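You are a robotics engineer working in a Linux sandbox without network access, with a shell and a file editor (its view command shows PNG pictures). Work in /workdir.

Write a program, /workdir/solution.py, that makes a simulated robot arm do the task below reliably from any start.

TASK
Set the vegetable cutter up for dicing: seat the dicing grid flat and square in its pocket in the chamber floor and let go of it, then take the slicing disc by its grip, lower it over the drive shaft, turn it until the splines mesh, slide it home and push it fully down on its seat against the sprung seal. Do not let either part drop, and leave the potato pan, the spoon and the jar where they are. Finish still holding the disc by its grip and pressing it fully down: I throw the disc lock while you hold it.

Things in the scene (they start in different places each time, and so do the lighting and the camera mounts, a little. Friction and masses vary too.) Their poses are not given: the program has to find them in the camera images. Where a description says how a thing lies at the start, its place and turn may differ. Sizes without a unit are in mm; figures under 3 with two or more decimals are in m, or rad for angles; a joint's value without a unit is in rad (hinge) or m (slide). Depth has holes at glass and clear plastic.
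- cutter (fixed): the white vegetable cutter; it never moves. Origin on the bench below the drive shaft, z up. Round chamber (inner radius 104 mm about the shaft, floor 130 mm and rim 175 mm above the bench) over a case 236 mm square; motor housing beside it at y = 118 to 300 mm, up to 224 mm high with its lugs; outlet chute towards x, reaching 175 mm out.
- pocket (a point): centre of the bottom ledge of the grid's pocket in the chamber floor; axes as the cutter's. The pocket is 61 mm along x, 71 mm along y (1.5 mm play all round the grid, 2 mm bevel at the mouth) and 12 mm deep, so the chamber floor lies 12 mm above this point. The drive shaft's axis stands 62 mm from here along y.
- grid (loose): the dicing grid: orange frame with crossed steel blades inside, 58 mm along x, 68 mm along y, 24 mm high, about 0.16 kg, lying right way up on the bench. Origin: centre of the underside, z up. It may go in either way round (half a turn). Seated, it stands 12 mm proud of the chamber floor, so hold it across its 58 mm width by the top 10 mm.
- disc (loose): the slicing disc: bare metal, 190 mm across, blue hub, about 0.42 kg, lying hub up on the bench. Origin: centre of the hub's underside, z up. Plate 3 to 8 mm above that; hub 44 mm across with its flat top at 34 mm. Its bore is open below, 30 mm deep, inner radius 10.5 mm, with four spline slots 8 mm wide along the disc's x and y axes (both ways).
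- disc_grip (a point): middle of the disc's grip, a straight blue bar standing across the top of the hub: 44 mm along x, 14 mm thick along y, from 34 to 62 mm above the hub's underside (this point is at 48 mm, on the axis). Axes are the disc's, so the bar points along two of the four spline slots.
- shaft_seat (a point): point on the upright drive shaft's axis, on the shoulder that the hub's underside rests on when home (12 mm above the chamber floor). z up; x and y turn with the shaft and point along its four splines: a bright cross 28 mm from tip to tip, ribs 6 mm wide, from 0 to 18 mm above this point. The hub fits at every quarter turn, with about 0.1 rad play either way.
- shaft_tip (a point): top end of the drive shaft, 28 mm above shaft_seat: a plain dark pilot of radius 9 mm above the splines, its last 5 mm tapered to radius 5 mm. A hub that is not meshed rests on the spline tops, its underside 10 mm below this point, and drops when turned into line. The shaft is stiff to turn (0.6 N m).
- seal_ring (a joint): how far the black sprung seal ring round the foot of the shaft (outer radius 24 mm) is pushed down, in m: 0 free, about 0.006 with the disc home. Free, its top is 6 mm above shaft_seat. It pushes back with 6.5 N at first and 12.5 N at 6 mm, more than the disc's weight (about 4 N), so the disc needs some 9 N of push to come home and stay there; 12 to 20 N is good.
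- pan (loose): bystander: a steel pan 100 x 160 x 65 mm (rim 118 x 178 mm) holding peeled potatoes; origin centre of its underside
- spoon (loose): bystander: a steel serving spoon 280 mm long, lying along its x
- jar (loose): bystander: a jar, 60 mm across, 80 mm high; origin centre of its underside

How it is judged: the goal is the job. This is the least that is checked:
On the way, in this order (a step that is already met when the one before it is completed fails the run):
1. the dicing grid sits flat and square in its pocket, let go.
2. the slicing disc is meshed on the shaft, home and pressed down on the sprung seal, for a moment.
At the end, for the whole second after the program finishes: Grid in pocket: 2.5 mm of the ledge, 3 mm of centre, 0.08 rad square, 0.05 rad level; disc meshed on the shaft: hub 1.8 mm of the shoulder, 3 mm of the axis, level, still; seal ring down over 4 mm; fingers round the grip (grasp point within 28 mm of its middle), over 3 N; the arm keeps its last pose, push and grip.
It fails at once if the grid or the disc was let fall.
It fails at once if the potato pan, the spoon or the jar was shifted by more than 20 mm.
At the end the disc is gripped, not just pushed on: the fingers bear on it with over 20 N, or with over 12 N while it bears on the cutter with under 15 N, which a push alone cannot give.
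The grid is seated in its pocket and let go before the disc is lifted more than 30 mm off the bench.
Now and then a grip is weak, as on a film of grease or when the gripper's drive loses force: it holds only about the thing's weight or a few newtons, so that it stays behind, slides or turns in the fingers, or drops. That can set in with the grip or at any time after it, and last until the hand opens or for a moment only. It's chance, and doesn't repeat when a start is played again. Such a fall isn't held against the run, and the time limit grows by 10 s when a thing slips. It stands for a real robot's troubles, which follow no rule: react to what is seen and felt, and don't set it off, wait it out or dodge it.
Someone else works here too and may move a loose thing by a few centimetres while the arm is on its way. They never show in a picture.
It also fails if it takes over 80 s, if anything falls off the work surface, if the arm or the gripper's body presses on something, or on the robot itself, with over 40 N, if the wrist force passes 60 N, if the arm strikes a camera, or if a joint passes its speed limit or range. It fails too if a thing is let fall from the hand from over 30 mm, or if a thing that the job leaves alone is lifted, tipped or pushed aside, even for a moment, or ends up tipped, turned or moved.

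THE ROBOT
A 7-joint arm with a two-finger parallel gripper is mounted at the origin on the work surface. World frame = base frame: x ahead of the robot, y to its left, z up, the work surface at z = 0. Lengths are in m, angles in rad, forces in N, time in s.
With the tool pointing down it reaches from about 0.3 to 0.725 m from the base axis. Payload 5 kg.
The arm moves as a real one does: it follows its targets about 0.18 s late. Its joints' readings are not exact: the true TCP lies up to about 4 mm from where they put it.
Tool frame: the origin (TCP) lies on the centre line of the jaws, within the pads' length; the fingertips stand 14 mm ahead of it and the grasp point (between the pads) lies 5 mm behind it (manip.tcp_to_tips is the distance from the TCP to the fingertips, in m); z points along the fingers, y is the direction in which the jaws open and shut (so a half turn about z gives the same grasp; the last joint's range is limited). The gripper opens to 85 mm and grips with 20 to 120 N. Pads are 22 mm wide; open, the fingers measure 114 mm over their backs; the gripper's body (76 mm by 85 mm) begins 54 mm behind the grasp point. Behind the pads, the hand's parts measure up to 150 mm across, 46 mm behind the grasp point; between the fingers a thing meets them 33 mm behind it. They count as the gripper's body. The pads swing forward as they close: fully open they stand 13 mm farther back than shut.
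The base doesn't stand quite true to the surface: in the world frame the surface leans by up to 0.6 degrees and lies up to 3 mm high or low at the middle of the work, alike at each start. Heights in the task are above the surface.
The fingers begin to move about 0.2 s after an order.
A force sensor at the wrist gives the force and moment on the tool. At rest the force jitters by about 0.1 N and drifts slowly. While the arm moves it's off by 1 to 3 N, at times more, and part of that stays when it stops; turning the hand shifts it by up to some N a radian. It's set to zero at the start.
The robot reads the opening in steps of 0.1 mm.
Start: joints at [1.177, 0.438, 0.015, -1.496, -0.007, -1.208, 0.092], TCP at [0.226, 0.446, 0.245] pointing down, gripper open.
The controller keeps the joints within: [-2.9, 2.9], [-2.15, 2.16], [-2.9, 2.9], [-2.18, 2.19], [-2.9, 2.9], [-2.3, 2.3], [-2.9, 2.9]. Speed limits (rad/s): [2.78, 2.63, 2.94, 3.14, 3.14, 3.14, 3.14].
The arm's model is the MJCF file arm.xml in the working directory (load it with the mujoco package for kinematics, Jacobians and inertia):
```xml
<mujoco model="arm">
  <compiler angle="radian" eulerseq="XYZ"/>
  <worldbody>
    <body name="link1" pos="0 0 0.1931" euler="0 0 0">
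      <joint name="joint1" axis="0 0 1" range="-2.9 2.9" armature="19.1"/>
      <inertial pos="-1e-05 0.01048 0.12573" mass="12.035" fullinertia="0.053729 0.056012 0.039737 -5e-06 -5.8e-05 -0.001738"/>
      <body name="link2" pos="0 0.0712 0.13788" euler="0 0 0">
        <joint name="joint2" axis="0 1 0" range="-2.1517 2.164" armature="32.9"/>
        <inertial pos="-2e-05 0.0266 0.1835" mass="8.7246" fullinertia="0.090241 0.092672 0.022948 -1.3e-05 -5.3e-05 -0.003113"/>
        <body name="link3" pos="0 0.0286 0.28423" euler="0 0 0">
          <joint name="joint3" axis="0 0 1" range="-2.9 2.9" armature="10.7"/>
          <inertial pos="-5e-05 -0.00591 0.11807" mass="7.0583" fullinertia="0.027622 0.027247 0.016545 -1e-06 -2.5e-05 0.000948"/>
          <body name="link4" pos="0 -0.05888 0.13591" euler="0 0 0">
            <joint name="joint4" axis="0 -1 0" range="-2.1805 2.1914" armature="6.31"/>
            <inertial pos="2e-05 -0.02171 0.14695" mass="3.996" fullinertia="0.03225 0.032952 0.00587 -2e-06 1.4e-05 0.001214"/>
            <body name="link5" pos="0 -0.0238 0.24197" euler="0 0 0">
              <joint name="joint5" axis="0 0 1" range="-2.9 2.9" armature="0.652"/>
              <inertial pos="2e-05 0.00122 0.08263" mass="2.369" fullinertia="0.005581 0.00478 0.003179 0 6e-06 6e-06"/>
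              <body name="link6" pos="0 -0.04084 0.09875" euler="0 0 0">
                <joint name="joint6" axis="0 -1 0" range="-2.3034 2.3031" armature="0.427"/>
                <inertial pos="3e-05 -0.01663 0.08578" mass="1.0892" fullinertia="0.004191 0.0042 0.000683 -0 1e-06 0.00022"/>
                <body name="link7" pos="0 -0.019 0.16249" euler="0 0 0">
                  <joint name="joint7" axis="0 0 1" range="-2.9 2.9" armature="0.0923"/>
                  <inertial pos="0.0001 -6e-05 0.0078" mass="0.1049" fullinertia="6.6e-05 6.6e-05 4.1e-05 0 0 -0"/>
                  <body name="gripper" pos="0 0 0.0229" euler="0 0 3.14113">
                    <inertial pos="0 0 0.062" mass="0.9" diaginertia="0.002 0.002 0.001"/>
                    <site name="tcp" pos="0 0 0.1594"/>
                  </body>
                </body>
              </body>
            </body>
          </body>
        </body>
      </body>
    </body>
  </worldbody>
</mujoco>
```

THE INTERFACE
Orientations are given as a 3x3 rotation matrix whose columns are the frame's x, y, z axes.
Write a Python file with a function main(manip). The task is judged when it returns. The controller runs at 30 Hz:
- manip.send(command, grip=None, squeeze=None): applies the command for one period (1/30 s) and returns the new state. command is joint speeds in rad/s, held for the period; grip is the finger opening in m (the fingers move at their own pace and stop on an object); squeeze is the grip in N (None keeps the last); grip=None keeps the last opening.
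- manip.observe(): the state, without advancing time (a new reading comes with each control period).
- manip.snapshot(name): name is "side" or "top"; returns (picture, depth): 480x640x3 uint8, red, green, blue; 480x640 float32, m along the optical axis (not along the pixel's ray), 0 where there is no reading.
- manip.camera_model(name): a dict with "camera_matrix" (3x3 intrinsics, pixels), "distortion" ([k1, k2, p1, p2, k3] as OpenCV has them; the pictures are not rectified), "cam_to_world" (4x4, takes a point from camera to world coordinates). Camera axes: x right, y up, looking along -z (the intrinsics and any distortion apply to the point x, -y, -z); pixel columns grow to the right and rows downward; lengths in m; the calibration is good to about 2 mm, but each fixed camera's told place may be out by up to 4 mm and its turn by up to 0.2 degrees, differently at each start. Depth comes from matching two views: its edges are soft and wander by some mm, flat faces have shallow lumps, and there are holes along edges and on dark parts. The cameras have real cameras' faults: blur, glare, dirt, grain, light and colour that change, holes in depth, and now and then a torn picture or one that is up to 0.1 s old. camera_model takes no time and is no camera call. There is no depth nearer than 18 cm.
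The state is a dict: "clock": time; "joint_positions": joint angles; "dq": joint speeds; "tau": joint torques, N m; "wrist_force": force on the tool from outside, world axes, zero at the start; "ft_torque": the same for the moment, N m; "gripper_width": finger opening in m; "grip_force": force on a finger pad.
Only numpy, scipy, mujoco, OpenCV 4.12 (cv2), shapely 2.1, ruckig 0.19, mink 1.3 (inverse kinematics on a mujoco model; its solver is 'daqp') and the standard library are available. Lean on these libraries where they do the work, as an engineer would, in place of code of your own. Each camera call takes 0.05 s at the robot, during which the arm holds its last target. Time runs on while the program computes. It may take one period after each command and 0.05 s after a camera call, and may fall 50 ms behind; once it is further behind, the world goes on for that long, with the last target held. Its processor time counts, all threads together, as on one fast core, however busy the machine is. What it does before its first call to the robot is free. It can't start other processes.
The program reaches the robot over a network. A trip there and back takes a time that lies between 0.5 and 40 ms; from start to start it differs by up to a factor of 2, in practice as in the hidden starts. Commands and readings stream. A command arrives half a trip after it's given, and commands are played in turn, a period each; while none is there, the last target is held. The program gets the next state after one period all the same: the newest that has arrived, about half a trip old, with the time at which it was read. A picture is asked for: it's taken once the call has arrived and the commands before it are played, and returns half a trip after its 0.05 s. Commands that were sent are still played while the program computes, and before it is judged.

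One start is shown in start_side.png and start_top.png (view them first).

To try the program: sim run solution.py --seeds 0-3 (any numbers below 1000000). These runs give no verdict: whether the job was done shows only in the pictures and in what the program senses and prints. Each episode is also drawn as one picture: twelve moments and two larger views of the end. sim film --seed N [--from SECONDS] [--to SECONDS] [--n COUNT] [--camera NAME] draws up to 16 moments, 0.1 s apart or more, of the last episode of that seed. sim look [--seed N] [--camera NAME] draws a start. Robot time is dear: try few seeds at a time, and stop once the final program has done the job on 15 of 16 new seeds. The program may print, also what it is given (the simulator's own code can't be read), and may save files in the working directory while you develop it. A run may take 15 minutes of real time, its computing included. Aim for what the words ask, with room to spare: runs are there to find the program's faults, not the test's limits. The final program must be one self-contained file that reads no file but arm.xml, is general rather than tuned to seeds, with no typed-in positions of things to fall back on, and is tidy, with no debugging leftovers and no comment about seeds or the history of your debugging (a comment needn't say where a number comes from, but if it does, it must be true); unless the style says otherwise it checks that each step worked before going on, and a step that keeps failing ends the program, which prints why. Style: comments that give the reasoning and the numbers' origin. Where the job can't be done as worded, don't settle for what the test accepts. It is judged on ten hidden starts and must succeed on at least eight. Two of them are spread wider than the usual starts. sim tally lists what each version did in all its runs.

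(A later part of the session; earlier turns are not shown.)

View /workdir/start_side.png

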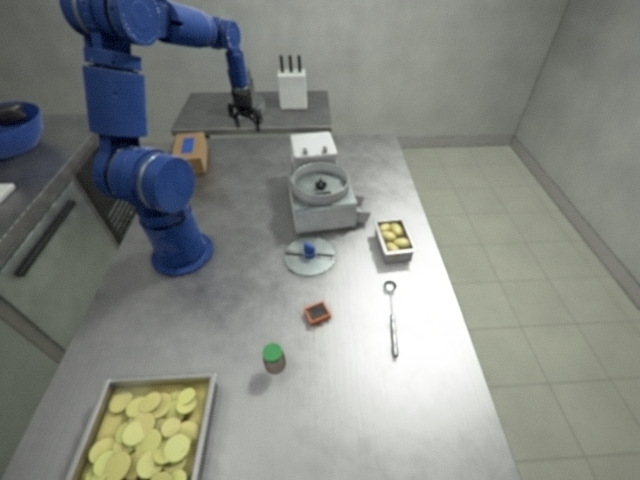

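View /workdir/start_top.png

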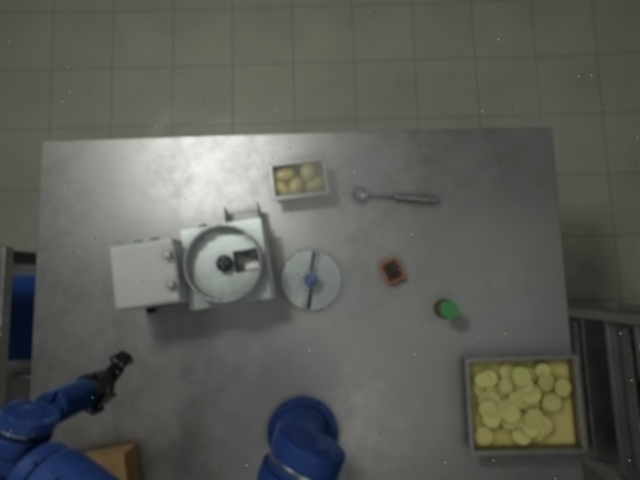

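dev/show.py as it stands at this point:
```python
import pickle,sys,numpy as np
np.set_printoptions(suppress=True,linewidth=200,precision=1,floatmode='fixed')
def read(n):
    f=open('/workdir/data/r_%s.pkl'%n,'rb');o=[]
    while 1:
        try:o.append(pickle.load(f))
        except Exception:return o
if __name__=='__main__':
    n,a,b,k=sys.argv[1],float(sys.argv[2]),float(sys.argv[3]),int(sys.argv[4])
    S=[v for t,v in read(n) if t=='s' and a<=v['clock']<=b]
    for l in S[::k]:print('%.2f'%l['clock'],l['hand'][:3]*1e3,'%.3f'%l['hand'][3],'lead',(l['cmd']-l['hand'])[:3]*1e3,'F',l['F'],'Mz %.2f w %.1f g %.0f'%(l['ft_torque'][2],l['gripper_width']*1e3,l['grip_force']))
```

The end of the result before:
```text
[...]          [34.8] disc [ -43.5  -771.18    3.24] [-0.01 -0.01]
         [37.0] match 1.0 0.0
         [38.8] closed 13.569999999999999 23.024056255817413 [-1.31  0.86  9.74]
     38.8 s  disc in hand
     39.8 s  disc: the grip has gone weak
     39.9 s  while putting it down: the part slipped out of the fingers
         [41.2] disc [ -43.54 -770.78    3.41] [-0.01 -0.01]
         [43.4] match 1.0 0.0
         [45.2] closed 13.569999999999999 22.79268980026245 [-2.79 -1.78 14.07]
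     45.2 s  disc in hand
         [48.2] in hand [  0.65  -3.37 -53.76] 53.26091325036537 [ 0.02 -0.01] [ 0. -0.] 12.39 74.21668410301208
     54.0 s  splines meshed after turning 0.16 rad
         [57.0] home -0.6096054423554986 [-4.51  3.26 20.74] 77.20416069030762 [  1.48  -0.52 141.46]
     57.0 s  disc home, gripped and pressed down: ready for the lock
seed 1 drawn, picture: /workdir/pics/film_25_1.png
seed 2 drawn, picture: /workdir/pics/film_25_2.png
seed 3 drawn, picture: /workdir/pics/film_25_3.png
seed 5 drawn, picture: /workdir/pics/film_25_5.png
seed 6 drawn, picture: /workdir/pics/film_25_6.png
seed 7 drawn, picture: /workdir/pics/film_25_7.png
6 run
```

```bash
cd /workdir/dev; c(){ python show.py $@ | sed 's/lead \[[^]]*\]//'; echo; }; c 7cd50 32.3 33.1 1; c 7cd50 38.9 39.3 1; c 4b2fc 13.0 13.7 1; python show.py 4b2fc 52 59.7 8; echo; python show.py 59c31 35 38.3 4
```

```text
32.33 [ 381.0 -429.7   53.2] 0.086  F [0.0 0.1 0.4] Mz -0.03 w 27.0 g 0
32.36 [ 380.8 -429.4   53.1] 0.086  F [-2.5  9.9  2.5] Mz -0.02 w 21.9 g 1
32.39 [ 380.7 -429.3   53.0] 0.086  F [-1.1  2.1  1.4] Mz -0.03 w 17.0 g 0
32.42 [ 380.7 -429.4   53.1] 0.086  F [ 1.6 -0.9 -0.9] Mz -0.03 w 13.6 g 21
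32.46 [ 380.7 -429.4   53.1] 0.086  F [0.1 0.1 7.5] Mz -0.03 w 13.6 g 22
32.49 [ 380.6 -429.4   53.0] 0.086  F [0.1 0.5 9.4] Mz -0.03 w 13.6 g 22
32.52 [ 380.6 -429.4   53.0] 0.086  F [0.1 0.4 9.2] Mz -0.03 w 13.6 g 23
32.56 [ 380.6 -429.3   53.0] 0.086  F [0.0 0.4 9.1] Mz -0.03 w 13.6 g 23
32.59 [ 380.6 -429.4   53.0] 0.086  F [ 0.3 -0.9  2.1] Mz -0.03 w 13.6 g 22
32.62 [ 380.6 -429.3   53.0] 0.086  F [-0.1 -0.4  0.8] Mz -0.02 w 13.6 g 21
32.66 [ 380.6 -429.3   53.0] 0.086  F [-0.1 -0.3  0.6] Mz -0.02 w 13.6 g 21
32.69 [ 380.6 -429.3   53.0] 0.086  F [-0.1 -0.2  0.3] Mz -0.02 w 13.6 g 21
32.73 [ 380.6 -429.3   53.0] 0.086  F [ 0.0 -0.1  0.3] Mz -0.02 w 13.6 g 21
32.76 [ 380.6 -429.3   53.0] 0.086  F [-0.0 -0.2  0.5] Mz -0.01 w 13.6 g 21
32.79 [ 380.6 -429.4   53.0] 0.086  F [ 0.2 -0.8 -1.9] Mz -0.03 w 13.6 g 21
32.83 [ 380.7 -429.4   53.4] 0.086  F [ 0.7 -0.5 -2.7] Mz -0.02 w 13.6 g 21
32.86 [ 380.1 -428.8   54.6] 0.086  F [ 1.1 -1.6 -2.6] Mz -0.03 w 13.6 g 20
32.89 [ 378.6 -427.3   56.9] 0.086  F [ 0.2  0.2 -3.0] Mz -0.03 w 13.6 g 19
32.92 [ 377.3 -426.0   60.8] 0.086  F [-0.4  0.4 -2.7] Mz -0.02 w 13.6 g 17
32.96 [ 376.7 -425.5   66.3] 0.086  F [-0.5  0.7 -2.6] Mz -0.03 w 13.6 g 13
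32.99 [ 376.7 -425.5   73.5] 0.086  F [ 0.1  1.6 -1.6] Mz -0.03 w 13.6 g 8
33.02 [ 377.0 -425.7   82.0] 0.086  F [-0.9  0.6 -0.3] Mz -0.02 w 9.3 g 0
33.06 [ 377.3 -426.1   91.9] 0.086  F [ 0.0  0.8 -0.4] Mz -0.04 w 3.9 g 0
33.09 [ 377.8 -426.5  102.8] 0.086  F [-0.3  0.5  0.4] Mz -0.02 w 0.5 g 0

38.92 [ 378.8 -428.8   52.7] 0.101  F [-0.1 -0.2  0.4] Mz -0.06 w 13.6 g 22
38.96 [ 378.8 -428.8   52.8] 0.101  F [-0.2 -0.3  0.6] Mz -0.05 w 13.6 g 22
38.99 [ 378.8 -428.8   52.7] 0.101  F [-0.3 -0.2  0.6] Mz -0.07 w 13.6 g 22
39.02 [ 378.8 -428.8   52.8] 0.101  F [-0.1 -0.2  0.5] Mz -0.07 w 13.6 g 22
39.06 [ 378.8 -428.9   52.8] 0.101  F [-0.0 -0.6 -2.0] Mz -0.04 w 13.6 g 22
39.09 [ 378.9 -428.9   53.2] 0.101  F [ 0.9 -0.7 -2.2] Mz -0.04 w 13.6 g 20
39.12 [ 378.2 -428.3   54.4] 0.101  F [ 1.1 -0.6 -2.4] Mz -0.03 w 13.6 g 18
39.16 [ 376.7 -426.9   56.8] 0.101  F [ 0.2  0.7 -1.8] Mz -0.02 w 13.6 g 17
39.19 [ 375.5 -425.6   60.7] 0.101  F [-0.7  0.7 -1.9] Mz -0.03 w 13.6 g 15
39.23 [ 374.9 -425.1   66.3] 0.101  F [-0.2 -0.5 -2.3] Mz -0.04 w 13.6 g 12
39.26 [ 374.9 -425.1   73.4] 0.101  F [-0.3  0.6 -1.6] Mz -0.04 w 13.6 g 7
39.29 [ 375.1 -425.4   81.9] 0.101  F [-0.9  0.1 -0.0] Mz -0.01 w 9.8 g 0

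13.03 [547.8 -81.9  23.2] -0.606  F [ 0.2 -0.2  0.4] Mz -0.04 w 64.7 g 0
13.06 [547.8 -82.0  23.2] -0.606  F [ 0.1 -0.5  0.6] Mz -0.03 w 59.8 g 0
13.09 [547.9 -82.0  23.4] -0.606  F [-2.1  3.0 14.4] Mz -0.00 w 57.6 g 19
13.12 [547.9 -82.1  23.4] -0.607  F [-2.3  2.5 11.3] Mz -0.02 w 57.6 g 19
13.16 [548.0 -82.1  23.5] -0.607  F [-2.4  1.5  8.6] Mz -0.03 w 57.6 g 19
13.19 [548.0 -82.2  23.5] -0.607  F [-1.7  2.0  8.4] Mz -0.01 w 57.6 g 20
13.22 [548.0 -82.2  23.5] -0.607  F [-1.3  2.2  8.3] Mz -0.03 w 57.6 g 20
13.26 [548.0 -82.2  23.4] -0.607  F [-0.1 -1.3  1.0] Mz -0.05 w 57.2 g 23
13.29 [548.0 -82.2  23.4] -0.607  F [-0.1  0.1 -0.7] Mz -0.02 w 57.2 g 25
13.32 [548.0 -82.2  23.4] -0.607  F [-0.2  0.1 -1.3] Mz -0.03 w 57.5 g 18
13.36 [548.0 -82.2  23.4] -0.607  F [-0.4  0.1 -0.5] Mz -0.03 w 57.7 g 10
13.39 [548.0 -82.2  23.4] -0.607  F [-0.3  0.2 -0.3] Mz -0.03 w 57.7 g 10
13.43 [547.8 -82.2  23.4] -0.607  F [ 1.1 -0.1 -0.4] Mz -0.02 w 57.7 g 9
13.46 [547.0 -82.1  23.6] -0.607  F [ 0.3 -0.1 -0.8] Mz -0.03 w 57.7 g 9
13.49 [545.9 -82.1  24.4] -0.607  F [ 0.2  0.3 -1.6] Mz -0.02 w 57.7 g 9
13.53 [545.1 -82.0  26.2] -0.607  F [ 0.2  0.5 -1.7] Mz -0.02 w 57.7 g 8
13.56 [544.6 -82.0  29.2] -0.607  F [-0.1  0.5 -1.5] Mz -0.02 w 57.7 g 6
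13.59 [544.5 -81.9  33.5] -0.607  F [-1.2 -0.7 -1.6] Mz -0.02 w 56.6 g 0
13.62 [544.6 -82.0  39.1] -0.607  F [-0.4 -1.1 -0.1] Mz -0.02 w 51.7 g 0
13.66 [545.1 -82.0  45.6] -0.607  F [ 0.1 -0.3 -0.2] Mz -0.02 w 46.6 g 0
13.69 [545.7 -82.1  52.9] -0.607  F [ 0.2 -0.1 -0.3] Mz -0.02 w 41.4 g 0

52.01 [454.2 175.1 218.2] -1.091 lead [-0.3 -0.5 -1.6] F [-0.0  0.1  0.2] Mz -0.03 w 12.4 g 74
52.27 [454.2 175.1 216.5] -1.091 lead [-0.3 -0.5 -1.5] F [ 0.0  0.2 -0.1] Mz -0.03 w 12.4 g 74
52.54 [454.6 174.6 215.1] -1.092 lead [-0.6  0.0 -1.7] F [0.2 2.2 0.7] Mz -0.03 w 12.4 g 74
52.81 [454.6 174.6 213.6] -1.092 lead [-0.6  0.0 -1.6] F [0.2 3.4 1.3] Mz -0.03 w 12.4 g 74
53.08 [454.5 174.6 212.1] -1.093 lead [-0.6  0.1 -1.6] F [0.9 4.2 1.2] Mz -0.04 w 12.4 g 74
53.34 [454.6 174.5 210.8] -1.093 lead [-0.6  0.2 -1.6] F [-0.1  3.9  8.7] Mz -0.04 w 12.4 g 75
53.61 [454.8 174.7 210.4] -1.046 lead [-0.6  0.2 -1.2] F [-0.5  3.4 12.6] Mz -0.08 w 12.4 g 76
53.88 [455.1 174.9 210.0] -0.957 lead [-0.7  0.2 -1.0] F [1.9 7.0 7.9] Mz -0.12 w 12.4 g 75
54.14 [454.9 174.9 209.0] -0.884 lead [-0.4  1.2 -1.2] F [-1.3 13.5  3.5] Mz -0.13 w 12.4 g 74
54.41 [455.2 175.1 208.1] -0.875 lead [-1.1  2.4 -1.4] F [-5.5 11.8  3.5] Mz -0.13 w 12.4 g 75
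54.67 [455.1 175.1 206.8] -0.871 lead [-1.4  3.7 -1.2] F [-4.9 13.7  4.5] Mz -0.22 w 12.4 g 75
54.94 [455.1 176.3 205.9] -0.799 lead [-1.7  3.8 -1.3] F [-3.2 12.1  4.5] Mz -0.29 w 12.4 g 75
55.21 [455.1 177.4 205.4] -0.719 lead [-1.8  3.8 -1.2] F [-2.1  5.2 12.0] Mz -0.66 w 12.4 g 77
55.48 [455.1 177.9 205.1] -0.628 lead [-1.7  3.6 -0.9] F [ 0.8  4.5 14.2] Mz -0.67 w 12.4 g 77
55.74 [455.2 178.2 204.9] -0.535 lead [-1.6  3.6 -0.7] F [ 1.8  5.8 12.6] Mz -0.67 w 12.4 g 77
56.01 [455.2 178.5 204.5] -0.441 lead [-1.3  4.0 -0.4] F [ 3.6  5.9 14.3] Mz -0.68 w 12.4 g 77
56.27 [455.1 178.8 204.1] -0.348 lead [-0.7  4.3  0.1] F [ 6.1  6.4 13.1] Mz -0.69 w 12.4 g 77
56.54 [455.0 179.2 203.4] -0.255 lead [0.1 4.8 0.8] F [ 7.5  5.4 10.7] Mz -0.67 w 12.4 g 77
56.81 [455.7 179.9 203.0] -0.162 lead [-0.2  4.6  1.2] F [ 2.4  2.6 13.8] Mz -0.66 w 12.4 g 77
57.08 [455.8 180.3 202.9] -0.068 lead [-0.3  4.4  1.3] F [ 1.8  3.3 13.5] Mz -0.67 w 12.4 g 77
57.34 [455.9 180.7 202.9] 0.025 lead [-0.4  4.3  1.3] F [ 1.8  4.5 13.2] Mz -0.67 w 12.4 g 77
57.61 [455.9 181.0 202.9] 0.119 lead [-0.4  4.4  1.2] F [ 0.6  5.2 13.4] Mz -0.66 w 12.4 g 77
57.88 [455.9 181.4 202.8] 0.212 lead [-0.4  4.3  1.3] F [-0.5  4.7 14.1] Mz -0.66 w 12.4 g 77
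58.14 [455.8 181.8 202.8] 0.305 lead [-0.4  4.3  1.3] F [-0.7  5.5 13.8] Mz -0.65 w 12.4 g 77
58.41 [455.7 182.2 202.8] 0.399 lead [-0.4  4.3  1.3] F [-0.7  4.9 14.6] Mz -0.65 w 12.4 g 77
58.67 [455.5 182.6 202.7] 0.492 lead [-0.4  4.3  1.4] F [-0.7  5.7 13.3] Mz -0.65 w 12.4 g 77
58.94 [455.3 183.0 202.7] 0.585 lead [-0.4  4.4  1.4] F [-1.5  4.9 12.7] Mz -0.65 w 12.4 g 77
59.21 [455.2 183.3 202.7] 0.679 lead [-0.5  4.3  1.4] F [-2.4  4.4 13.0] Mz -0.65 w 12.4 g 77
59.48 [455.0 183.7 202.7] 0.772 lead [-0.6  4.3  1.4] F [-3.6  4.4 13.4] Mz -0.63 w 12.4 g 77

35.02 [558.8 224.9 218.6] 0.812 lead [-0.4  0.1 -1.7] F [-0.2 -0.2 -0.1] Mz 0.03 w 12.4 g 74
35.16 [558.8 224.9 217.9] 0.812 lead [-0.4  0.2 -1.7] F [-0.0  0.0 -0.1] Mz 0.02 w 12.4 g 74
35.29 [558.9 224.9 217.1] 0.812 lead [-0.5  0.1 -1.7] F [-0.3  1.2  1.1] Mz 0.03 w 12.4 g 74
35.42 [559.1 225.0 216.5] 0.812 lead [-0.6 -0.0 -1.8] F [-0.2  3.0  2.8] Mz 0.05 w 12.4 g 75
35.56 [559.1 225.1 215.7] 0.812 lead [-0.6 -0.1 -1.7] F [0.2 5.3 0.7] Mz 0.03 w 12.4 g 74
35.69 [559.1 225.1 214.9] 0.812 lead [-0.6  0.1 -1.7] F [-0.4  6.5  0.9] Mz 0.04 w 12.4 g 74
35.83 [559.1 225.2 214.2] 0.812 lead [-0.7  0.2 -1.7] F [-0.3  6.9  1.1] Mz 0.05 w 12.4 g 74
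35.96 [559.2 225.2 213.5] 0.812 lead [-0.8  0.4 -1.7] F [-0.5  7.4  1.3] Mz 0.03 w 12.4 g 74
36.09 [559.2 225.2 212.8] 0.812 lead [-0.9  0.7 -1.7] F [-1.4  7.3  1.6] Mz 0.02 w 12.4 g 74
36.23 [559.3 225.3 212.1] 0.812 lead [-1.0  0.9 -1.7] F [-1.3  7.7  1.7] Mz 0.04 w 12.4 g 74
36.36 [559.4 225.3 211.5] 0.812 lead [-1.1  1.2 -1.7] F [-2.0  7.7  7.3] Mz 0.05 w 12.4 g 75
36.49 [559.5 225.3 211.4] 0.802 lead [-1.4  1.6 -1.8] F [-3.1  6.9 11.1] Mz 0.10 w 12.4 g 76
36.62 [559.4 225.3 211.1] 0.767 lead [-1.5  1.9 -1.6] F [-3.4  7.1 12.1] Mz 0.12 w 12.4 g 76
36.76 [559.3 225.3 211.0] 0.723 lead [-1.7  2.3 -1.4] F [-4.0  7.2 10.9] Mz 0.12 w 12.4 g 76
36.89 [559.2 225.2 210.8] 0.677 lead [-1.8  2.8 -1.4] F [-4.2  7.6  9.7] Mz 0.13 w 12.4 g 76
37.02 [559.0 225.1 210.6] 0.629 lead [-1.9  3.3 -1.3] F [-4.9  7.3  9.6] Mz 0.11 w 12.4 g 75
37.16 [558.9 225.1 210.5] 0.582 lead [-2.0  3.8 -1.3] F [-4.8  7.8 12.5] Mz 0.14 w 12.4 g 76
37.29 [558.8 225.1 210.5] 0.535 lead [-2.3  4.3 -1.3] F [-5.4  7.3 17.7] Mz 0.21 w 12.4 g 77
37.42 [558.7 225.3 210.5] 0.488 lead [-2.4  4.4 -1.3] F [-5.3  1.8 23.5] Mz 0.23 w 12.4 g 78
37.56 [558.6 225.6 210.5] 0.441 lead [-2.4  4.2 -1.4] F [-6.1  0.0 32.4] Mz 0.18 w 12.4 g 79
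37.69 [558.6 225.8 210.6] 0.394 lead [-2.7  4.2 -1.5] F [-6.3  0.3 39.8] Mz 0.20 w 12.4 g 80
37.83 [558.5 226.0 210.7] 0.348 lead [-2.8  4.1 -1.5] F [-5.3 -0.2 45.5] Mz 0.28 w 12.4 g 81
37.96 [558.5 226.1 210.7] 0.301 lead [-2.9  4.1 -1.5] F [-5.4  0.3 53.6] Mz 0.27 w 12.4 g 82
38.09 [558.5 226.3 210.8] 0.254 lead [-3.0  4.0 -1.6] F [-5.0  0.1 60.5] Mz 0.28 w 12.4 g 83
```

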